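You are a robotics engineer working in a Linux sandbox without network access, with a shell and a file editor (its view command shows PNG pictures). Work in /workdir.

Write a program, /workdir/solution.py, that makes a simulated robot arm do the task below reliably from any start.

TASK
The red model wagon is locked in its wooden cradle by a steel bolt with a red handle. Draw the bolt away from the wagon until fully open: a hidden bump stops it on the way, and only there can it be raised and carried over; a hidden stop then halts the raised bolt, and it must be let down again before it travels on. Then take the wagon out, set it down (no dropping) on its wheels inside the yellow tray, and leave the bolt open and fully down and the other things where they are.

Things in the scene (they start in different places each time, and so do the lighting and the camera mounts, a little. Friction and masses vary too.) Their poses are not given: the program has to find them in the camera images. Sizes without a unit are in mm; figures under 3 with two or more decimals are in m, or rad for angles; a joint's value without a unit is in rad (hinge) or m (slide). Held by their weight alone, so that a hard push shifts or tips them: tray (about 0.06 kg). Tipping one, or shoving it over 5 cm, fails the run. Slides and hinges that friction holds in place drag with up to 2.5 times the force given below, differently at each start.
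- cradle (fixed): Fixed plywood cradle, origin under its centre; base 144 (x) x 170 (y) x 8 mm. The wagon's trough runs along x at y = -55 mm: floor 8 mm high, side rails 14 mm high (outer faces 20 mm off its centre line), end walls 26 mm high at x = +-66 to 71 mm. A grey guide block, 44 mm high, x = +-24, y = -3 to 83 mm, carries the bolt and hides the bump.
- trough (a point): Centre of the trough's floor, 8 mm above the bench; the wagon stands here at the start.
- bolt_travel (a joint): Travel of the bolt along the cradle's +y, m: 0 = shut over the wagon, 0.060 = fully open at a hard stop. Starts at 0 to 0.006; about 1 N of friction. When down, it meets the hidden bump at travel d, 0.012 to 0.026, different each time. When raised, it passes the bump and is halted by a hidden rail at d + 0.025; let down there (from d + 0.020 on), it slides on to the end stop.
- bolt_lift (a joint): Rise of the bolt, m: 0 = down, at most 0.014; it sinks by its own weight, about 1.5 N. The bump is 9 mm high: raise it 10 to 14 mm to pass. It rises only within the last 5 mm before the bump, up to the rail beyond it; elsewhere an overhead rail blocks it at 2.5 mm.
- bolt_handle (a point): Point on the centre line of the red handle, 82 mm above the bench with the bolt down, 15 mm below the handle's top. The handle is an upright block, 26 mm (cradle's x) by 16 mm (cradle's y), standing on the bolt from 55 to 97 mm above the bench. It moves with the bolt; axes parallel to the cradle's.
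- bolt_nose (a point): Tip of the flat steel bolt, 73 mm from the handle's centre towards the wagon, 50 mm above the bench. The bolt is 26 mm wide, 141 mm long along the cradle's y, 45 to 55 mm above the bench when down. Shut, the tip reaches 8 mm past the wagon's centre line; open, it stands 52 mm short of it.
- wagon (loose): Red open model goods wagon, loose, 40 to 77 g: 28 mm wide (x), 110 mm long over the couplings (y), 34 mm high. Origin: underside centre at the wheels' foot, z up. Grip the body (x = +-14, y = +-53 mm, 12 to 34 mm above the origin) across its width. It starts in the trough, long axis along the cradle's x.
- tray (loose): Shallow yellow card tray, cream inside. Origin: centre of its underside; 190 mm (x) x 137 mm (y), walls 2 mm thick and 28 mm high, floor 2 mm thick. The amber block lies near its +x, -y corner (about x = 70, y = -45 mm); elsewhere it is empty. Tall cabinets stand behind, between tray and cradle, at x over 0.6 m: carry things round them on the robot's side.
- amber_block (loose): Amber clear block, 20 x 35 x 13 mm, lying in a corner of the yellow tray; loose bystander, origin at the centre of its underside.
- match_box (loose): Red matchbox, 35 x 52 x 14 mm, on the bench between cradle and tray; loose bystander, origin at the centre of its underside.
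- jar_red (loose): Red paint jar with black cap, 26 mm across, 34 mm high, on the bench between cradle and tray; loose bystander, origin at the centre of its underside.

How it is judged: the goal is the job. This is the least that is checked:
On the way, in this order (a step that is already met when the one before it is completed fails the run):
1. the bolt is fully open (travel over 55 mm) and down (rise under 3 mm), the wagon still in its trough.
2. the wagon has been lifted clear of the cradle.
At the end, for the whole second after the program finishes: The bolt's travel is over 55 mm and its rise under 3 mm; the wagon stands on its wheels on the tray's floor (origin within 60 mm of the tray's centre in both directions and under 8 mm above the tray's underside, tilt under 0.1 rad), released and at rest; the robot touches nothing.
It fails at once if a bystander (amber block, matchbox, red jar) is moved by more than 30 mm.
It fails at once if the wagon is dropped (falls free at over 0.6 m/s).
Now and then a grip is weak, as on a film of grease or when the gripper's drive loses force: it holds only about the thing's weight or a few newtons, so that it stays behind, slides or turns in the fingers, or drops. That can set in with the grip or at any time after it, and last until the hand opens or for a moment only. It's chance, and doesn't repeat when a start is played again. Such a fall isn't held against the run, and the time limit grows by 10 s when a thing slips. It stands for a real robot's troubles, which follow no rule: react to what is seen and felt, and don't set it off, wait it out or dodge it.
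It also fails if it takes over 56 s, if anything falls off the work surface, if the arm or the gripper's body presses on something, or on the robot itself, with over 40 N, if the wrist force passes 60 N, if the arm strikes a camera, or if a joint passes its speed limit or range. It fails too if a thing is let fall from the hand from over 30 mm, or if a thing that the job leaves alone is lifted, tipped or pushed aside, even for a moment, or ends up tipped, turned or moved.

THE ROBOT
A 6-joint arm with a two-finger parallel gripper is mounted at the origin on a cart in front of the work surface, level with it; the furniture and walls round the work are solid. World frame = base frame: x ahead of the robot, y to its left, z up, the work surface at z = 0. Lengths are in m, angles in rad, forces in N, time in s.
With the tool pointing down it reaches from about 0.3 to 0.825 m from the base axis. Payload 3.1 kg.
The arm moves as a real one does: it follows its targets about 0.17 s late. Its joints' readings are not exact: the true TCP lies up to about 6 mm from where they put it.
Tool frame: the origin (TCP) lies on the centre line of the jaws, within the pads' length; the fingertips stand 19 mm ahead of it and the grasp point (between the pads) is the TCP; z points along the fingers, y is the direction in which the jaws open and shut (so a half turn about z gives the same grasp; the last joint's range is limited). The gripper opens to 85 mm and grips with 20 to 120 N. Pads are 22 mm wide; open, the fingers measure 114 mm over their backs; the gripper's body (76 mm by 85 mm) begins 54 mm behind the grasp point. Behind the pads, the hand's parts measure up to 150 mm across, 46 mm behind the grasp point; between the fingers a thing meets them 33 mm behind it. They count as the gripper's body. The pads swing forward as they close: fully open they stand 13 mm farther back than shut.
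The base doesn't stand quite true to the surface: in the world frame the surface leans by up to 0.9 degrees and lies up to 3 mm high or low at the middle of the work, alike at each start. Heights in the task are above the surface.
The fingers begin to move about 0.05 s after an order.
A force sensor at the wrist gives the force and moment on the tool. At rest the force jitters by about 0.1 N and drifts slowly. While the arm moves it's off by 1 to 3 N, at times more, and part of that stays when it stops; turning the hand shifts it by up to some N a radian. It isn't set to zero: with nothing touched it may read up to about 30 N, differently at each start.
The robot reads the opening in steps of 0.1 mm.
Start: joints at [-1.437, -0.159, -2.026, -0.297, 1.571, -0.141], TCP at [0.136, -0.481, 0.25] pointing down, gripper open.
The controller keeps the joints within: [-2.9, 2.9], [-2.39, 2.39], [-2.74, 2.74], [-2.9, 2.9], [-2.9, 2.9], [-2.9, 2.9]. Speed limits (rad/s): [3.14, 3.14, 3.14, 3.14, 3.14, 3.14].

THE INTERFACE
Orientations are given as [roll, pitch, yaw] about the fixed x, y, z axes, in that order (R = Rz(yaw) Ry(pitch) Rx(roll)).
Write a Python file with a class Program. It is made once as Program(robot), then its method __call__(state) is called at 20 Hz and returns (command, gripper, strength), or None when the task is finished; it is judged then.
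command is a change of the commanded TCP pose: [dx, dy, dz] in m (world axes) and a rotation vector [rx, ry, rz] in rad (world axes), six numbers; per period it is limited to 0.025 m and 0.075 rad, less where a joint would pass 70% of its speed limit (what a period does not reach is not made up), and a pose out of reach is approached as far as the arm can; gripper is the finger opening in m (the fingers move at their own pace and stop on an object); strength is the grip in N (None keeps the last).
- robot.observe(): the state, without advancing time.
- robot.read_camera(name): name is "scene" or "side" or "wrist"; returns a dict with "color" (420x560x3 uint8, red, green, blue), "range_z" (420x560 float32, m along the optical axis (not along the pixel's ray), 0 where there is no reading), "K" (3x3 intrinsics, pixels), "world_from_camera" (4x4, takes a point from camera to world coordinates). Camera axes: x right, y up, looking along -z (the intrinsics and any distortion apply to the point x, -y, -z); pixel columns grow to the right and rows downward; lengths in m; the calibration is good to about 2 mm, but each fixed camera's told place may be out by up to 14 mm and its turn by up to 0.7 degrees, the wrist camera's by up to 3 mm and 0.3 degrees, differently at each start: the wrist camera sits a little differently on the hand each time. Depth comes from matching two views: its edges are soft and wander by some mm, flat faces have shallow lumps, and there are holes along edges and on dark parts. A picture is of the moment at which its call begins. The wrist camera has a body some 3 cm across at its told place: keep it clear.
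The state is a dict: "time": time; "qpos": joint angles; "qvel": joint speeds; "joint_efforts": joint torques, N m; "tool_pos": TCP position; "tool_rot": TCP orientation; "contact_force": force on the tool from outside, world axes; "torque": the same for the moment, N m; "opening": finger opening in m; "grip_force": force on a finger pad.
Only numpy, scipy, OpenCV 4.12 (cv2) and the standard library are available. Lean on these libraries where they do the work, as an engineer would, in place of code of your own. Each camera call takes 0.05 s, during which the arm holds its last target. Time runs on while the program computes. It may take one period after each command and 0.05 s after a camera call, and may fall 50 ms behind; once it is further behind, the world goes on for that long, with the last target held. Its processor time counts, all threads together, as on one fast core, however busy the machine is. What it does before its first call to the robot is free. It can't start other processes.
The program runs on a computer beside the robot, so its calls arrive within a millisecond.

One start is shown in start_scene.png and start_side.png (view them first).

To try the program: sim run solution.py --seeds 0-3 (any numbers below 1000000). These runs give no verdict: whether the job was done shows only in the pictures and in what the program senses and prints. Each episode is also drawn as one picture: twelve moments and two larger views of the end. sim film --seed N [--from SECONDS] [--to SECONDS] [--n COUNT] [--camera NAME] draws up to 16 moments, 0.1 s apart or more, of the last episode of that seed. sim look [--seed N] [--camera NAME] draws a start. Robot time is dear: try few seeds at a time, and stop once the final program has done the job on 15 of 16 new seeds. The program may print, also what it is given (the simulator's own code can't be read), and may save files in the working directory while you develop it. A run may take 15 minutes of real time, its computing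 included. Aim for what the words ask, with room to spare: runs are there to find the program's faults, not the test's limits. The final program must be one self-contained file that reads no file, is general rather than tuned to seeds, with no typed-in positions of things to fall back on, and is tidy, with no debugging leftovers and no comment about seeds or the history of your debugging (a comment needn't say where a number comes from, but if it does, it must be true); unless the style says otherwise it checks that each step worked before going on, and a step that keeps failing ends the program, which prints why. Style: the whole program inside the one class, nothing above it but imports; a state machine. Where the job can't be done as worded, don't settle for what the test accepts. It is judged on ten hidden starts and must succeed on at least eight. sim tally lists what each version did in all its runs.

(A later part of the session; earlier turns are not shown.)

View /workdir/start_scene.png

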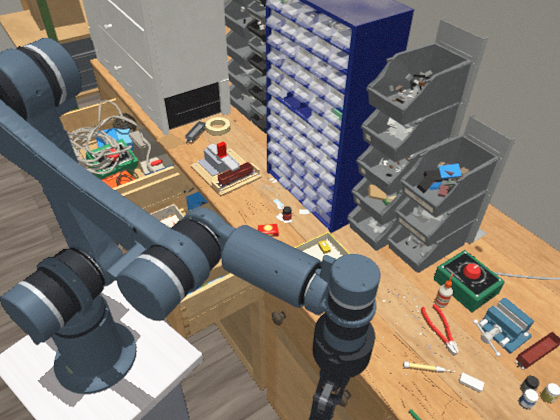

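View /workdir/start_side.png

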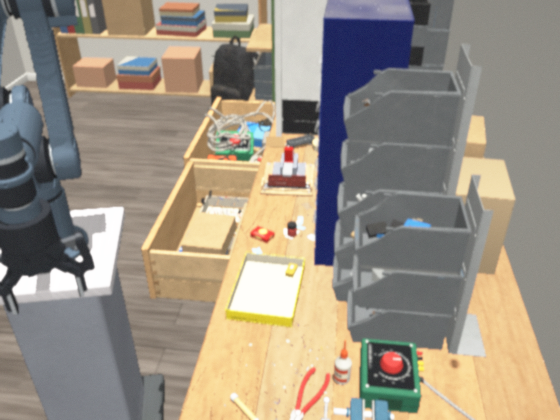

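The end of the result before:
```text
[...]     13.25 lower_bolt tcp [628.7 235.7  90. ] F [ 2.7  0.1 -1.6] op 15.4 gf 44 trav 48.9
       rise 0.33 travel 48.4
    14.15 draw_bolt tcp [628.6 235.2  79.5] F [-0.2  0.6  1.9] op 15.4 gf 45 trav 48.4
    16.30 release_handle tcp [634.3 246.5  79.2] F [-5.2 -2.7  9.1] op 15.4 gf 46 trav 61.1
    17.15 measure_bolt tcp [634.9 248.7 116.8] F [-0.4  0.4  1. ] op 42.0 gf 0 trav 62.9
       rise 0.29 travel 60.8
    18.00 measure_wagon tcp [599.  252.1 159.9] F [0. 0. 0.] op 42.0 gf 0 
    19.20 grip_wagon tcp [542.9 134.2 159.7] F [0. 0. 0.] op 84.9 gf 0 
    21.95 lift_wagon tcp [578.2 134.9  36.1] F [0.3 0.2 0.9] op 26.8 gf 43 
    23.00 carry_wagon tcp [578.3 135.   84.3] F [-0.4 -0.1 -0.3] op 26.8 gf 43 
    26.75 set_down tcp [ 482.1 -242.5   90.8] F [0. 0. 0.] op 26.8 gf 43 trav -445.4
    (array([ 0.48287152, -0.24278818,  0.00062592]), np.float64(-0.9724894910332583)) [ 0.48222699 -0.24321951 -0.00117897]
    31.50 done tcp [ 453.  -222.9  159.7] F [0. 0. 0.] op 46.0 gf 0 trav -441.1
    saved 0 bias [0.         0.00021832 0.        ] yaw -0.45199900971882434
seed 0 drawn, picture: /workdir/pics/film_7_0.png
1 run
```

```bash
cd /workdir; cat > l.py <<'E'
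import pickle,numpy as np,sys,cv2
np.set_printoptions(precision=1,suppress=True,linewidth=200,floatmode='fixed')
L,shots,V=pickle.load(open(f'data/r{sys.argv[1]}.pk','rb'))
ax=V['axis'];M=np.array([np.cross(ax,[0,0,1]),ax,[0,0,1]])
for a in sys.argv[2:]:
  t0,t1=map(float,a.split(':'))
  for s,st,t,f in L:
    if t0<=st['time']<=t1: print(f"{st['time']:.2f} {s:14s}",M@(st['tool_pos']-V['trough'])*1000,M@(t-st['tool_pos'])*1000,'F',M@f,f"op {st['opening']*1000:.1f} gf {st['grip_force']:.1f}")
ims=[cv2.putText(c['color'].copy(),f"{s} {st['time']:.1f}",(5,20),0,.7,(0,255,0),2) for s,n,st,c in shots if n=='wrist'][1:][-12:]
while len(ims)%3: ims.append(ims[0]*0)
cv2.imwrite('a.png',np.vstack([np.hstack(ims[i:i+3]) for i in range(0,len(ims),3)])[...,::-1])
E
python3 l.py 0 7:16.4 27.5:29.8
```

View /workdir/a.png

View /workdir/pics/film_7_0.png

```text
7.00 grip_handle    [ 1.5 68.5 85.8] [-1.5  1.0 -1.6] F [-0.4  0.4 -0.3] op 42.0 gf 0.0
7.05 grip_handle    [ 1.5 68.5 85.0] [-1.5  1.1 -0.8] F [-0.0 -0.1 -0.2] op 42.0 gf 0.0
7.10 grip_handle    [ 1.5 68.5 84.5] [-1.5  1.1 -0.3] F [-0.3  0.5 -0.1] op 42.0 gf 0.0
7.15 grip_handle    [ 1.5 68.4 84.3] [-1.5  1.1 -0.1] F [-0.2  0.2  0.0] op 42.0 gf 0.0
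7.20 grip_handle    [ 1.6 68.4 84.2] [-1.6  1.2 -0.0] F [0.0 0.0 0.0] op 42.0 gf 0.0
7.25 grip_handle    [ 1.5 68.4 84.1] [-1.5  1.1  0.1] F [-0.1 -0.1 -0.1] op 42.0 gf 0.0
7.30 grip_handle    [ 1.5 68.4 84.1] [-1.5  1.2  0.1] F [ 0.1 -0.0 -0.0] op 36.1 gf 0.0
7.35 grip_handle    [ 1.5 68.4 84.1] [-1.5  1.2  0.2] F [0.2 0.2 0.2] op 28.7 gf 0.0
7.40 grip_handle    [ 1.5 68.4 84.0] [-1.5  1.1  0.2] F [1.4 0.6 0.5] op 21.2 gf 1.1
7.45 grip_handle    [ 1.4 68.6 84.3] [-1.4  0.9 -0.1] F [-1.5 -0.7  3.0] op 15.4 gf 44.8
7.50 grip_handle    [ 1.3 68.6 84.3] [-1.3  0.9 -0.1] F [-0.5 -0.7  1.7] op 15.4 gf 44.8
7.55 grip_handle    [ 1.3 68.6 84.3] [-1.3  0.9 -0.1] F [-0.6 -0.6  1.9] op 15.4 gf 44.8
7.60 draw_bolt      [ 1.3 68.6 84.3] [-1.3  1.7 -0.1] F [-0.6 -0.6  2.1] op 15.4 gf 44.8
7.65 draw_bolt      [ 1.3 68.7 84.3] [-1.3  2.5 -0.1] F [-0.5 -0.8  2.2] op 15.4 gf 44.8
7.70 draw_bolt      [ 1.3 68.7 84.3] [-1.3  3.3 -0.1] F [-0.6 -0.6  2.1] op 15.4 gf 44.8
7.75 draw_bolt      [ 1.4 68.6 84.3] [-1.4  4.1 -0.1] F [-1.4 -0.9  4.0] op 15.4 gf 45.0
7.80 draw_bolt      [ 1.4 68.7 84.2] [-1.4  4.9  0.1] F [-2.0 -0.9  6.5] op 15.4 gf 45.4
7.85 draw_bolt      [ 1.4 68.7 84.2] [-1.4  5.6  0.3] F [-1.9 -0.9  8.1] op 15.4 gf 45.5
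7.90 draw_bolt      [ 1.2 68.9 84.2] [-1.2  6.2  0.4] F [-1.9 -0.6  8.2] op 15.4 gf 45.7
7.95 draw_bolt      [ 1.1 69.6 84.2] [-1.1  6.3  0.5] F [-0.9 -1.1  6.6] op 15.4 gf 45.5
8.00 draw_bolt      [ 1.1 70.2 84.2] [-1.1  6.5  0.6] F [-2.0 -1.9  6.4] op 15.4 gf 45.5
8.05 draw_bolt      [ 1.1 70.9 84.2] [-1.1  6.6  0.7] F [-1.3 -1.4  6.1] op 15.4 gf 45.4
8.10 draw_bolt      [ 1.1 71.6 84.2] [-1.1  6.7  0.8] F [-0.9 -1.3  6.4] op 15.4 gf 45.4
8.15 draw_bolt      [ 1.2 72.3 84.2] [-1.2  6.8  0.9] F [-1.6 -1.9  6.0] op 15.4 gf 45.4
8.20 draw_bolt      [ 1.1 73.0 84.2] [-1.1  6.9  1.0] F [-1.4 -1.7  5.8] op 15.4 gf 45.4
8.25 draw_bolt      [ 1.1 73.8 84.2] [-1.1  7.0  1.0] F [-1.0 -2.1  5.7] op 15.4 gf 45.4
8.30 draw_bolt      [ 1.1 74.5 84.2] [-1.1  7.1  1.1] F [-0.9 -1.8  5.5] op 15.4 gf 45.4
8.35 draw_bolt      [ 1.2 75.3 84.1] [-1.2  7.1  1.2] F [-1.4 -2.6  6.0] op 15.4 gf 45.4
8.40 draw_bolt      [ 1.2 76.2 84.1] [-1.2  6.9  1.3] F [-1.4 -2.0  5.3] op 15.4 gf 45.4
8.45 draw_bolt      [ 1.3 77.2 84.2] [-1.3  6.7  1.3] F [-1.6 -1.8  4.7] op 15.4 gf 45.3
8.50 draw_bolt      [ 1.3 78.2 84.2] [-1.3  6.5  1.3] F [-1.3 -1.5  3.8] op 15.4 gf 45.2
8.55 draw_bolt      [ 1.4 79.2 84.2] [-1.4  6.3  1.3] F [-1.3 -1.8  3.1] op 15.4 gf 45.1
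8.60 draw_bolt      [ 1.4 80.2 84.2] [-1.4  6.1  1.3] F [-0.6 -1.8  2.4] op 15.4 gf 45.0
8.65 draw_bolt      [ 1.4 81.1 84.2] [-1.4  6.0  1.3] F [-0.9 -2.4  2.1] op 15.4 gf 45.0
8.70 draw_bolt      [ 1.5 82.0 84.2] [-1.5  5.9  1.3] F [-1.3 -2.0  2.3] op 15.4 gf 44.9
8.75 draw_bolt      [ 1.5 82.9 84.2] [-1.5  5.8  1.3] F [-0.9 -1.5  1.6] op 15.4 gf 44.9
8.80 draw_bolt      [ 1.5 83.8 84.2] [-1.5  5.7  1.3] F [-0.7 -1.6  1.1] op 15.4 gf 44.8
8.85 draw_bolt      [ 1.5 84.7 84.2] [-1.5  5.6  1.2] F [-1.4 -1.7  0.8] op 15.4 gf 44.8
8.90 draw_bolt      [ 1.5 85.6 84.2] [-1.5  5.6  1.2] F [-0.7 -1.9  0.2] op 15.4 gf 44.7
8.95 draw_bolt      [ 1.5 86.4 84.2] [-1.5  5.5  1.2] F [-0.9 -2.3 -0.1] op 15.4 gf 44.6
9.00 draw_bolt      [ 1.4 87.3 84.2] [-1.4  5.4  1.2] F [-0.1 -2.1 -0.2] op 15.4 gf 44.5
9.05 draw_bolt      [ 1.4 88.2 84.2] [-1.4  5.3  1.2] F [ 0.1 -2.3 -1.0] op 15.4 gf 44.4
9.10 draw_bolt      [ 1.4 89.0 84.2] [-1.4  5.3  1.2] F [ 0.2 -1.9 -1.5] op 15.4 gf 44.4
9.15 draw_bolt      [ 1.4 89.9 84.2] [-1.4  5.2  1.2] F [ 0.9 -1.7 -1.6] op 15.4 gf 44.3
9.20 draw_bolt      [ 1.5 90.5 84.2] [-1.5  5.4  1.2] F [-0.6 -5.8  0.2] op 15.4 gf 44.3
9.25 draw_bolt      [ 1.7 90.7 84.1] [-1.7 -1.5  1.3] F [ -3.7 -10.0   3.5] op 15.4 gf 44.9
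9.30 draw_bolt      [ 1.9 90.9 84.1] [-1.9 -1.7  1.4] F [ -6.3 -14.2   6.5] op 15.4 gf 45.6
9.35 draw_bolt      [ 1.9 90.9 84.0] [-1.9 -1.7  1.4] F [ -6.5 -14.3   6.6] op 15.4 gf 45.6
9.40 draw_bolt      [ 1.9 90.9 84.0] [-1.9 -1.7  1.4] F [ -6.5 -14.4   6.6] op 15.4 gf 45.6
9.45 draw_bolt      [ 1.9 90.9 84.0] [-1.9 -1.7  1.4] F [ -5.6 -12.7   7.7] op 15.4 gf 45.8
9.50 draw_bolt      [ 1.7 90.8 84.0] [-1.7 -1.6  1.4] F [ -3.8 -11.0   7.0] op 15.4 gf 45.6
9.55 draw_bolt      [ 1.6 90.8 84.0] [-1.6 -1.6  1.4] F [-2.9 -9.9  7.1] op 15.4 gf 45.6
9.60 draw_bolt      [ 1.6 90.8 84.0] [-1.6 -1.6  1.4] F [-2.3 -9.2  7.2] op 15.4 gf 45.5
9.65 raise_bolt     [ 1.5 90.8 84.0] [-1.6 -1.7  2.4] F [-2.1 -9.3  6.9] op 15.4 gf 45.4
9.70 raise_bolt     [ 1.5 90.7 84.0] [-1.6 -1.9  3.4] F [-2.1 -8.9  6.8] op 15.4 gf 45.5
9.75 raise_bolt     [ 1.5 90.7 84.0] [-1.6 -2.0  4.4] F [-1.9 -8.8  6.9] op 15.4 gf 45.5
9.80 raise_bolt     [ 1.4 90.7 84.0] [-1.5 -2.1  5.4] F [-1.0 -7.6  4.9] op 15.4 gf 45.2
9.85 raise_bolt     [ 1.3 90.6 84.1] [-1.3 -2.0  6.3] F [ 1.6 -5.4  0.7] op 15.4 gf 44.4
9.90 raise_bolt     [ 1.2 90.5 84.3] [-1.2 -1.9  7.1] F [ 2.6 -2.8 -2.5] op 15.4 gf 44.1
9.95 raise_bolt     [ 1.2 90.4 85.5] [-1.2 -1.8  7.0] F [ 1.9 -2.2 -2.2] op 15.4 gf 44.1
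10.00 raise_bolt     [ 1.1 90.3 86.9] [-1.1 -1.7  6.5] F [ 2.7 -0.8 -2.2] op 15.4 gf 44.1
10.05 raise_bolt     [ 1.1 90.1 88.5] [-1.1 -1.5  6.0] F [ 2.8  0.6 -2.1] op 15.4 gf 44.1
10.10 raise_bolt     [ 1.1 90.0 90.1] [-1.0 -1.4  5.3] F [ 3.5  1.5 -1.6] op 15.4 gf 44.1
10.15 raise_bolt     [ 1.1 89.7 91.5] [-1.0 -1.1  4.2] F [ 3.0  1.9 -2.0] op 15.4 gf 44.1
10.20 raise_bolt     [ 1.1 89.2 92.7] [-1.0 -0.7  3.1] F [ 2.7  1.4 -2.1] op 15.4 gf 44.1
10.25 raise_bolt     [ 1.1 88.9 93.7] [-1.1 -0.3  2.0] F [ 2.1  1.1 -1.6] op 15.4 gf 44.1
10.30 raise_bolt     [ 1.1 88.7 94.5] [-1.1 -0.1  1.2] F [ 2.6  1.1 -1.4] op 15.4 gf 44.1
10.35 raise_bolt     [ 1.2 88.5 95.0] [-1.1  0.1  0.7] F [ 2.5  1.1 -1.8] op 15.4 gf 44.1
10.40 raise_bolt     [ 1.2 88.3 95.2] [-1.1  0.3  0.5] F [ 2.2  1.4 -1.6] op 15.4 gf 44.1
10.45 raise_bolt     [ 1.2 88.1 95.3] [-1.2  0.5  0.5] F [ 2.2  1.5 -1.9] op 15.4 gf 44.1
10.50 carry_bolt     [ 1.2 88.0 95.3] [-1.2  1.4  0.4] F [ 2.3  1.5 -1.6] op 15.4 gf 44.1
10.60 carry_bolt     [ 1.2 87.8 95.3] [-1.2  2.4  0.4] F [ 2.5  1.5 -1.4] op 15.4 gf 44.1
10.65 carry_bolt     [ 1.2 87.8 95.3] [-1.2  3.2  0.4] F [ 2.3  1.5 -1.3] op 15.4 gf 44.2
10.70 carry_bolt     [ 1.2 87.8 95.2] [-1.2  4.0  0.4] F [ 2.8  1.6 -1.1] op 15.4 gf 44.2
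10.75 carry_bolt     [ 1.2 87.6 95.0] [-1.2  5.0  0.6] F [ 2.7  1.2 -1.1] op 15.4 gf 44.2
10.80 carry_bolt     [ 1.2 87.4 94.8] [-1.2  6.0  0.8] F [ 3.0  1.0 -1.2] op 15.4 gf 44.2
10.85 carry_bolt     [ 1.3 87.2 94.7] [-1.2  7.0  1.0] F [ 2.9  0.5 -1.4] op 15.4 gf 44.2
10.90 carry_bolt     [ 1.5 87.4 94.7] [-1.4  7.6  1.0] F [ 1.3 -0.5 -1.7] op 15.4 gf 44.1
10.95 carry_bolt     [ 1.6 87.9 95.0] [-1.5  7.9  0.7] F [ 0.1 -2.0 -2.2] op 15.4 gf 44.2
11.00 carry_bolt     [ 1.6 89.3 95.8] [-1.6  7.3 -0.2] F [-0.9 -1.8 -1.9] op 15.4 gf 44.2
11.05 carry_bolt     [ 1.6 90.8 96.2] [-1.5  6.5 -0.6] F [-0.6 -1.3 -1.5] op 15.4 gf 44.2
11.10 carry_bolt     [ 1.5 92.1 96.2] [-1.5  6.1 -0.6] F [-1.1 -2.3 -1.5] op 15.4 gf 44.2
11.15 carry_bolt     [ 1.5 93.2 96.2] [-1.5  5.7 -0.5] F [-1.5 -1.8 -1.6] op 15.4 gf 44.2
11.20 carry_bolt     [ 1.5 94.3 96.0] [-1.4  5.4 -0.4] F [-1.6 -1.6 -1.6] op 15.4 gf 44.2
11.25 carry_bolt     [ 1.5 95.4 95.8] [-1.4  5.2 -0.2] F [-1.1 -1.7 -1.3] op 15.4 gf 44.2
11.30 carry_bolt     [ 1.5 96.3 95.7] [-1.4  5.1 -0.1] F [-1.1 -2.1 -1.1] op 15.4 gf 44.2
11.35 carry_bolt     [ 1.4 97.2 95.5] [-1.4  5.0  0.1] F [-1.2 -1.9 -1.3] op 15.4 gf 44.2
11.40 carry_bolt     [ 1.5 98.1 95.4] [-1.4  4.9  0.2] F [-0.9 -1.9 -1.3] op 15.4 gf 44.2
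11.45 carry_bolt     [ 1.4 99.0 95.3] [-1.4  4.8  0.2] F [-0.9 -1.9 -1.7] op 15.4 gf 44.2
11.50 carry_bolt     [ 1.4 99.8 95.3] [-1.4  4.8  0.3] F [-0.9 -1.7 -2.0] op 15.4 gf 44.2
11.55 carry_bolt     [  1.4 100.7  95.2] [-1.4  4.7  0.3] F [-0.8 -1.5 -1.3] op 15.4 gf 44.2
11.60 carry_bolt     [  1.4 101.5  95.2] [-1.4  4.7  0.4] F [-1.0 -1.8 -1.2] op 15.4 gf 44.2
11.65 carry_bolt     [  1.4 102.3  95.2] [-1.4  4.7  0.4] F [-0.8 -1.6 -0.9] op 15.4 gf 44.2
11.70 carry_bolt     [  1.4 103.1  95.2] [-1.4  4.7  0.4] F [-0.8 -2.0 -1.3] op 15.4 gf 44.2
11.75 carry_bolt     [  1.4 103.9  95.1] [-1.4  4.7  0.4] F [-0.4 -2.1 -1.2] op 15.4 gf 44.2
11.80 carry_bolt     [  1.4 104.7  95.1] [-1.4  4.7  0.4] F [-0.7 -1.6 -1.2] op 15.4 gf 44.2
11.85 carry_bolt     [  1.4 105.5  95.1] [-1.4  4.7  0.4] F [-0.9 -2.1 -1.1] op 15.4 gf 44.2
11.90 carry_bolt     [  1.4 106.3  95.1] [-1.4  4.6  0.4] F [-0.4 -1.7 -1.4] op 15.4 gf 44.2
11.95 carry_bolt     [  1.4 107.1  95.1] [-1.4  4.6  0.4] F [-0.3 -1.6 -1.6] op 15.4 gf 44.2
12.00 carry_bolt     [  1.4 107.9  95.1] [-1.4  4.6  0.4] F [-0.7 -1.9 -1.5] op 15.4 gf 44.2
12.05 carry_bolt     [  1.4 108.7  95.1] [-1.4  4.6  0.4] F [-1.1 -1.8 -1.7] op 15.4 gf 44.2
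12.10 carry_bolt     [  1.4 109.6  95.1] [-1.4  4.6  0.4] F [-1.0 -1.8 -1.5] op 15.4 gf 44.2
12.15 carry_bolt     [  1.4 110.3  95.1] [-1.4  4.6  0.4] F [-0.6 -1.6 -1.4] op 15.4 gf 44.2
12.20 carry_bolt     [  1.4 111.2  95.1] [-1.4  4.6  0.4] F [-0.8 -1.8 -1.1] op 15.4 gf 44.2
12.25 carry_bolt     [  1.4 112.0  95.1] [-1.4  4.6  0.4] F [-1.2 -1.3 -1.2] op 15.4 gf 44.2
12.30 carry_bolt     [  1.4 112.8  95.0] [-1.4  4.6  0.4] F [-1.4 -1.6 -1.5] op 15.4 gf 44.2
12.35 carry_bolt     [  1.4 113.6  95.0] [-1.4  4.6  0.4] F [-1.0 -1.4 -1.3] op 15.4 gf 44.2
12.40 carry_bolt     [  1.4 114.4  95.0] [-1.4  4.6  0.4] F [-1.5 -1.8 -1.4] op 15.4 gf 44.2
12.45 carry_bolt     [  1.4 115.2  95.0] [-1.4  4.6  0.4] F [-1.4 -1.8 -1.1] op 15.4 gf 44.2
12.50 carry_bolt     [  1.6 115.5  94.9] [-1.5  4.5  0.6] F [-3.1 -4.9  0.2] op 15.4 gf 44.5
12.55 carry_bolt     [  1.7 115.6  94.4] [-1.6 -1.5  1.1] F [-4.0 -7.2  0.7] op 15.4 gf 44.6
12.60 carry_bolt     [  1.8 115.8  94.0] [-1.7 -1.7  1.5] F [-4.7 -9.2  1.2] op 15.4 gf 44.7
12.65 carry_bolt     [  1.7 115.8  93.7] [-1.7 -1.7  1.8] F [-4.2 -8.6 -0.1] op 15.4 gf 44.7
12.70 carry_bolt     [  1.7 115.8  93.7] [-1.6 -1.7  1.8] F [-4.1 -8.6 -0.8] op 15.4 gf 44.7
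12.75 carry_bolt     [  1.7 115.7  93.7] [-1.6 -1.6  1.8] F [-3.9 -8.1  0.5] op 15.4 gf 44.7
12.80 carry_bolt     [  1.5 115.7  93.6] [-1.4 -1.6  1.9] F [-1.8 -5.3 -0.1] op 15.4 gf 44.5
12.85 carry_bolt     [  1.4 115.6  93.4] [-1.3 -1.5  2.1] F [ 0.0 -3.2 -1.8] op 15.4 gf 44.3
12.90 carry_bolt     [  1.3 115.6  93.4] [-1.2 -1.5  2.1] F [ 0.6 -2.2 -1.8] op 15.4 gf 44.2
12.95 carry_bolt     [  1.2 115.4  93.4] [-1.1 -1.3  2.0] F [ 1.2 -1.1 -1.3] op 15.4 gf 44.2
13.00 carry_bolt     [  1.1 115.3  93.4] [-1.1 -1.2  2.1] F [ 2.4  0.5 -1.5] op 15.4 gf 44.2
13.05 carry_bolt     [  1.1 115.0  93.6] [-1.0 -0.9  1.9] F [ 2.9  1.2 -1.6] op 15.4 gf 44.1
13.10 carry_bolt     [  1.1 114.7  93.9] [-1.1 -0.6  1.6] F [ 2.6  1.6 -1.8] op 15.4 gf 44.1
13.15 carry_bolt     [  1.1 114.4  94.1] [-1.1 -0.3  1.4] F [ 2.9  1.3 -1.7] op 15.4 gf 44.1
13.20 carry_bolt     [  1.2 114.1  94.3] [-1.1  0.0  1.2] F [ 2.4  1.4 -1.4] op 15.4 gf 44.1
13.25 lower_bolt     [  1.2 113.9  94.5] [-1.1  0.2  0.0] F [ 2.4  1.2 -1.6] op 15.4 gf 44.1
13.30 lower_bolt     [  1.2 113.7  94.6] [-1.1  0.4 -1.1] F [ 2.5  1.0 -2.1] op 15.4 gf 44.1
13.35 lower_bolt     [  1.2 113.6  94.7] [-1.1  0.5 -2.2] F [ 2.1  1.1 -1.4] op 15.4 gf 44.1
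13.40 lower_bolt     [  1.2 113.6  94.7] [-1.2  0.5 -3.2] F [ 1.8  0.9 -1.7] op 15.4 gf 44.1
13.45 lower_bolt     [  1.2 113.6  94.8] [-1.2  0.5 -4.3] F [ 1.1  0.7 -1.5] op 15.4 gf 44.1
13.50 lower_bolt     [  1.3 113.6  94.9] [-1.2  0.5 -5.4] F [ 0.2 -0.2 -1.7] op 15.4 gf 44.1
13.55 lower_bolt     [  1.3 113.6  95.0] [-1.2  0.5 -6.6] F [-0.9 -1.1 -1.7] op 15.4 gf 44.1
13.60 lower_bolt     [  1.3 113.8  94.8] [-1.3  0.3 -7.3] F [-1.4 -1.4 -1.0] op 15.4 gf 44.2
13.65 lower_bolt     [  1.3 113.8  93.7] [-1.3  0.3 -7.3] F [-1.1 -1.4 -1.3] op 15.4 gf 44.1
13.70 lower_bolt     [  1.3 113.8  92.3] [-1.2  0.3 -6.9] F [-0.2 -0.8 -1.2] op 15.4 gf 44.2
13.75 lower_bolt     [  1.3 113.8  90.9] [-1.2  0.3 -6.5] F [ 0.1 -0.1 -1.0] op 15.4 gf 44.3
13.80 lower_bolt     [  1.2 113.8  89.5] [-1.2  0.3 -6.0] F [ 0.8 -0.2 -0.7] op 15.4 gf 44.2
13.85 lower_bolt     [  1.2 113.8  88.1] [-1.1  0.3 -4.6] F [ 1.1  0.8 -0.8] op 15.4 gf 44.2
13.90 lower_bolt     [  1.2 113.8  86.8] [-1.1  0.3 -3.3] F [ 1.4  1.1 -0.9] op 15.4 gf 44.2
13.95 lower_bolt     [  1.2 113.6  85.5] [-1.1  0.5 -2.0] F [ 1.2  1.1 -1.0] op 15.4 gf 44.2
14.00 lower_bolt     [  1.2 113.4  84.5] [-1.1  0.7 -1.0] F [ 1.7  1.5 -1.0] op 15.4 gf 44.2
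14.05 lower_bolt     [  1.2 113.4  84.0] [-1.1  0.7 -0.5] F [ 1.2  1.6 -0.6] op 15.4 gf 44.3
14.10 lower_bolt     [  1.3 113.4  84.0] [-1.2  0.7 -0.5] F [0.1 0.5 1.4] op 15.4 gf 44.5
14.15 draw_bolt      [  1.3 113.4  84.0] [-1.2  1.5 -0.5] F [-0.5  0.5  1.9] op 15.4 gf 44.6
14.25 draw_bolt      [  1.3 113.4  84.0] [-1.3  2.3 -0.5] F [-0.8  0.0  3.1] op 15.4 gf 44.8
14.30 draw_bolt      [  1.3 113.5  84.0] [-1.3  3.0 -0.4] F [-0.9  0.0  3.9] op 15.4 gf 44.9
14.35 draw_bolt      [  1.3 113.5  83.9] [-1.3  3.8 -0.3] F [-1.2 -0.5  5.8] op 15.4 gf 45.2
14.40 draw_bolt      [  1.3 113.6  83.9] [-1.2  4.5 -0.1] F [-1.4 -0.6  7.8] op 15.4 gf 45.5
14.45 draw_bolt      [  1.2 113.7  83.8] [-1.1  5.2  0.1] F [-1.9 -0.7  8.3] op 15.4 gf 45.6
14.50 draw_bolt      [  1.0 114.1  83.9] [-1.0  5.7  0.2] F [-2.3 -2.3  8.4] op 15.4 gf 45.6
14.55 draw_bolt      [  0.8 114.9  83.9] [-0.8  5.6  0.3] F [-0.7 -1.6  6.1] op 15.4 gf 45.4
14.60 draw_bolt      [  1.0 115.4  83.8] [-1.0  5.9  0.4] F [-3.1 -1.7  7.4] op 15.4 gf 45.5
14.65 draw_bolt      [  1.1 116.2  83.8] [-1.0  5.9  0.5] F [-2.7 -1.9  6.7] op 15.4 gf 45.5
14.70 draw_bolt      [  1.0 116.9  83.9] [-1.0  6.0  0.6] F [-2.2 -1.7  6.2] op 15.4 gf 45.4
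14.75 draw_bolt      [  1.0 117.6  83.8] [-1.0  6.1  0.7] F [-2.1 -2.0  6.0] op 15.4 gf 45.4
14.80 draw_bolt      [  1.1 118.3  83.8] [-1.0  6.2  0.8] F [-2.1 -1.9  6.0] op 15.4 gf 45.4
14.85 draw_bolt      [  1.1 119.0  83.8] [-1.0  6.3  0.9] F [-2.3 -1.9  5.4] op 15.4 gf 45.4
14.90 draw_bolt      [  1.1 119.8  83.8] [-1.0  6.3  0.9] F [-2.1 -2.1  5.2] op 15.4 gf 45.3
14.95 draw_bolt      [  1.1 120.5  83.8] [-1.0  6.4  1.0] F [-2.0 -1.8  4.9] op 15.4 gf 45.3
15.00 draw_bolt      [  1.1 121.4  83.8] [-1.1  6.3  1.0] F [-2.2 -2.0  4.8] op 15.4 gf 45.3
15.05 draw_bolt      [  1.2 122.4  83.8] [-1.1  6.1  1.1] F [-2.2 -2.2  5.2] op 15.4 gf 45.3
15.10 draw_bolt      [  1.2 123.3  83.8] [-1.2  5.7  1.1] F [-2.3 -1.4  4.7] op 15.4 gf 45.3
15.15 draw_bolt      [  1.3 124.3  83.8] [-1.2  4.7  1.1] F [-2.7 -1.9  3.9] op 15.4 gf 45.2
15.20 draw_bolt      [  1.3 125.2  83.8] [-1.2  3.8  1.2] F [-1.9 -2.0  3.6] op 15.4 gf 45.2
15.25 draw_bolt      [  1.4 125.8  83.8] [-1.3  3.2  1.2] F [-3.3 -3.0  4.6] op 15.4 gf 45.1
15.30 draw_bolt      [  1.5 125.9  83.8] [-1.4  3.0  1.3] F [-4.7 -5.0  5.5] op 15.4 gf 45.3
15.35 draw_bolt      [  1.5 126.0  83.8] [-1.6  3.0  1.4] F [-5.3 -6.3  6.3] op 15.4 gf 45.4
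15.40 draw_bolt      [  1.5 126.1  83.8] [-1.6  2.9  1.5] F [-5.5 -6.6  6.3] op 15.4 gf 45.4
15.45 draw_bolt      [  1.6 126.1  83.8] [-1.7  2.9  1.6] F [-5.5 -6.5  6.5] op 15.4 gf 45.4
15.50 draw_bolt      [  1.6 126.1  83.7] [-1.7  2.9  1.8] F [-5.3 -6.8  6.5] op 15.4 gf 45.4
15.55 draw_bolt      [  1.5 126.1  83.8] [-1.8  2.9  1.9] F [-5.3 -6.8  6.5] op 15.4 gf 45.4
15.60 draw_bolt      [  1.5 126.1  83.7] [-1.8  2.9  2.0] F [-5.2 -6.8  6.9] op 15.4 gf 45.3
15.65 draw_bolt      [  1.5 126.1  83.8] [-1.9  2.9  2.1] F [-5.0 -6.5  6.8] op 15.4 gf 45.3
15.70 draw_bolt      [  1.5 126.1  83.7] [-1.9  2.9  2.2] F [-5.2 -6.3  7.1] op 15.4 gf 45.3
15.75 draw_bolt      [  1.5 126.1  83.7] [-1.9  2.9  2.4] F [-4.8 -6.2  7.0] op 15.4 gf 45.4
15.80 draw_bolt      [  1.5 126.1  83.7] [-2.0  2.9  2.5] F [-4.9 -6.1  7.2] op 15.4 gf 45.5
15.85 draw_bolt      [  1.5 126.1  83.7] [-2.0  2.9  2.6] F [-4.9 -5.8  7.5] op 15.4 gf 45.5
15.90 draw_bolt      [  1.5 126.1  83.7] [-2.0  2.9  2.7] F [-4.6 -5.8  7.5] op 15.4 gf 45.6
15.95 draw_bolt      [  1.5 126.1  83.7] [-2.0  2.9  2.9] F [-4.6 -5.5  7.8] op 15.4 gf 45.7
16.00 draw_bolt      [  1.5 126.1  83.7] [-2.1  2.9  3.0] F [-4.3 -5.5  8.0] op 15.4 gf 45.7
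16.05 draw_bolt      [  1.5 126.1  83.7] [-2.1  2.9  3.2] F [-4.5 -5.5  8.0] op 15.4 gf 45.8
16.10 draw_bolt      [  1.5 126.1  83.7] [-2.1  2.9  3.4] F [-4.0 -5.1  8.5] op 15.4 gf 45.8
16.15 draw_bolt      [  1.5 126.1  83.7] [-2.1  2.9  3.5] F [-4.1 -5.2  8.5] op 15.4 gf 45.8
16.20 draw_bolt      [  1.5 126.1  83.7] [-2.1  2.9  3.7] F [-3.9 -5.1  8.6] op 15.4 gf 45.8
16.25 draw_bolt      [  1.5 126.1  83.7] [-2.1  2.9  3.9] F [-3.8 -4.9  8.9] op 15.4 gf 45.9
16.30 release_handle [  1.5 126.1  83.7] [-2.1  2.9  3.9] F [-3.5 -4.8  9.1] op 15.4 gf 45.9
16.35 release_handle [  1.5 126.1  83.7] [-2.1  2.9  3.9] F [-3.6 -4.5  9.5] op 15.4 gf 45.9
16.40 release_handle [  0.1 126.8  81.8] [-0.7  2.2  5.7] F [ 0.9 -2.1 -0.4] op 21.4 gf 0.0
27.50 set_down       [  78.1 -380.3   67.6] [  0.4  -0.3 -15.3] F [-0.1  0.7  0.9] op 26.8 gf 42.7
27.55 set_down       [  78.1 -380.3   63.8] [  0.4  -0.3 -14.4] F [-0.1  0.6 -0.3] op 26.8 gf 42.7
27.60 set_down       [  78.1 -380.2   60.1] [  0.4  -0.3 -13.2] F [-0.3  0.2  0.5] op 26.8 gf 42.7
27.65 set_down       [  78.1 -380.2   56.6] [  0.4  -0.3 -11.7] F [-0.2 -0.2  0.4] op 26.8 gf 42.7
27.70 set_down       [  78.1 -380.2   53.4] [ 0.4 -0.3 -9.9] F [-0.1  0.0 -0.1] op 26.8 gf 42.7
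27.75 set_down       [  78.1 -380.2   50.5] [ 0.4 -0.4 -7.9] F [-0.2 -0.1  0.5] op 26.8 gf 42.7
27.80 set_down       [  78.1 -380.1   48.0] [ 0.5 -0.4 -5.7] F [-0.1  0.5  0.2] op 26.8 gf 42.7
27.85 set_down       [  78.1 -380.1   46.0] [ 0.4 -0.4 -3.7] F [-0.5 -0.1  0.2] op 26.8 gf 42.7
27.90 set_down       [  78.1 -380.1   44.5] [ 0.5 -0.4 -2.2] F [ 0.3 -0.1 -0.0] op 26.8 gf 42.7
27.95 set_down       [  78.1 -380.1   43.5] [ 0.4 -0.4 -1.2] F [ 0.0 -0.2  0.3] op 26.8 gf 42.7
28.00 set_down       [  78.1 -380.1   43.0] [ 0.4 -0.4 -0.7] F [-0.1  0.0  0.2] op 26.8 gf 42.7
28.05 set_down       [  78.2 -380.1   42.7] [ 0.4 -0.4 -0.4] F [-0.1  0.0  0.4] op 26.8 gf 42.7
28.10 set_down       [  78.2 -380.1   42.6] [ 0.3 -0.4 -0.8] F [0.0 0.0 0.0] op 26.8 gf 42.7
28.15 set_down       [  78.2 -380.1   42.6] [ 0.3 -0.4 -1.1] F [ 0.0  0.0 -0.4] op 26.8 gf 42.7
28.20 set_down       [  78.3 -380.1   42.5] [ 0.3 -0.4 -1.4] F [-0.3 -0.0 -0.2] op 26.8 gf 42.7
28.25 set_down       [  78.3 -380.1   42.4] [ 0.3 -0.4 -1.7] F [-0.1 -0.1 -0.3] op 26.8 gf 42.7
28.30 set_down       [  78.3 -380.1   42.1] [ 0.3 -0.4 -1.8] F [-0.4  0.2  0.0] op 26.8 gf 42.7
28.35 set_down       [  78.2 -380.1   41.7] [ 0.3 -0.4 -1.8] F [-0.1 -0.0 -0.2] op 26.8 gf 42.7
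28.40 set_down       [  78.2 -380.1   41.3] [ 0.4 -0.4 -1.8] F [-0.1 -0.0  0.1] op 26.8 gf 42.7
28.45 set_down       [  78.2 -380.1   40.9] [ 0.4 -0.4 -1.8] F [-0.3 -0.0 -0.1] op 26.8 gf 42.7
28.50 set_down       [  78.2 -380.1   40.5] [ 0.4 -0.4 -1.8] F [-0.1 -0.3 -0.2] op 26.8 gf 42.7
28.55 set_down       [  78.2 -380.1   40.1] [ 0.4 -0.4 -1.8] F [ 0.0 -0.0 -0.4] op 26.8 gf 42.7
28.60 set_down       [  78.1 -380.1   39.6] [ 0.4 -0.4 -1.7] F [ 0.1  0.2 -0.4] op 26.8 gf 42.7
28.65 set_down       [  78.1 -380.1   39.2] [ 0.4 -0.4 -1.7] F [ 0.4  0.1 -0.1] op 26.8 gf 42.7
28.70 set_down       [  78.1 -380.1   38.8] [ 0.4 -0.4 -1.8] F [0.0 0.2 0.0] op 26.8 gf 42.7
28.75 set_down       [  78.1 -380.0   38.4] [ 0.4 -0.4 -1.7] F [-0.4 -0.0 -0.1] op 26.8 gf 42.7
28.80 set_down       [  78.1 -380.0   38.0] [ 0.4 -0.4 -1.7] F [-0.0  0.1 -0.0] op 26.8 gf 42.7
28.85 set_down       [  78.1 -380.1   37.6] [ 0.4 -0.4 -1.7] F [-0.1  0.1 -0.2] op 26.8 gf 42.7
28.90 set_down       [  78.2 -380.1   37.4] [ 0.3 -0.4 -1.9] F [-0.5 -0.1  1.2] op 26.8 gf 42.8
28.95 set_down       [  78.4 -380.1   37.3] [ 0.1 -0.4 -2.2] F [-0.8  0.3  2.4] op 26.8 gf 42.9
29.00 set_down       [  78.6 -380.1   37.2] [-0.1 -0.4  0.0] F [-0.8  0.3  4.0] op 26.8 gf 43.1
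29.05 set_down       [  78.8 -380.1   37.1] [-0.3 -0.3  0.1] F [-1.9  0.3  5.5] op 26.8 gf 43.3
29.10 set_down       [  78.9 -380.2   37.1] [-0.4 -0.3  0.1] F [-1.4  0.1  5.4] op 26.8 gf 43.4
29.15 set_down       [  78.9 -380.1   37.1] [-0.4 -0.3  0.1] F [-1.2  0.1  5.5] op 26.8 gf 43.4
29.20 set_down       [  78.9 -380.2   37.1] [-0.4 -0.3  0.1] F [-1.3 -0.0  5.7] op 26.8 gf 43.4
29.25 set_down       [  78.9 -380.1   37.1] [-0.4 -0.3  0.1] F [-1.7  0.2  5.6] op 26.8 gf 43.4
29.30 set_down       [  78.9 -380.1   37.1] [-0.4 -0.3  0.1] F [-1.3  0.2  5.3] op 26.8 gf 43.4
29.35 set_down       [  78.9 -380.2   37.1] [-0.4 -0.3  0.2] F [-1.2  0.4  7.6] op 26.8 gf 43.5
29.40 set_down       [  78.1 -380.0   35.6] [ 0.5 -0.4  1.6] F [-1.1 -0.4 -0.4] op 32.7 gf 0.0
29.45 set_down       [  78.3 -380.0   35.9] [ 0.3 -0.4  1.4] F [0.0 0.0 1.3] op 40.0 gf 0.0
29.50 set_down       [  78.1 -380.0   35.7] [ 0.4 -0.4  1.6] F [-0.9  0.4  0.2] op 45.6 gf 0.0
29.55 set_down       [  78.3 -380.1   35.9] [ 0.3 -0.4  1.3] F [-0.2  0.2  0.3] op 46.0 gf 0.0
29.60 set_down       [  78.4 -380.1   36.2] [ 0.2 -0.4  1.0] F [-0.4  0.1  0.7] op 46.0 gf 0.0
29.65 set_down       [  78.4 -380.1   36.4] [ 0.2 -0.4  0.8] F [-0.2  0.1 -0.1] op 46.0 gf 0.0
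29.70 set_down       [  78.5 -380.1   36.7] [ 0.0 -0.4  1.1] F [ 0.1  0.1 -0.1] op 46.0 gf 0.0
29.75 set_down       [  78.6 -380.1   37.0] [-0.1 -0.4  2.5] F [-0.2  0.4  0.4] op 46.0 gf 0.0
29.80 set_down       [  78.7 -380.1   37.2] [-0.1 -0.4  5.1] F [-0.4  0.2  0.4] op 46.0 gf 0.0
```

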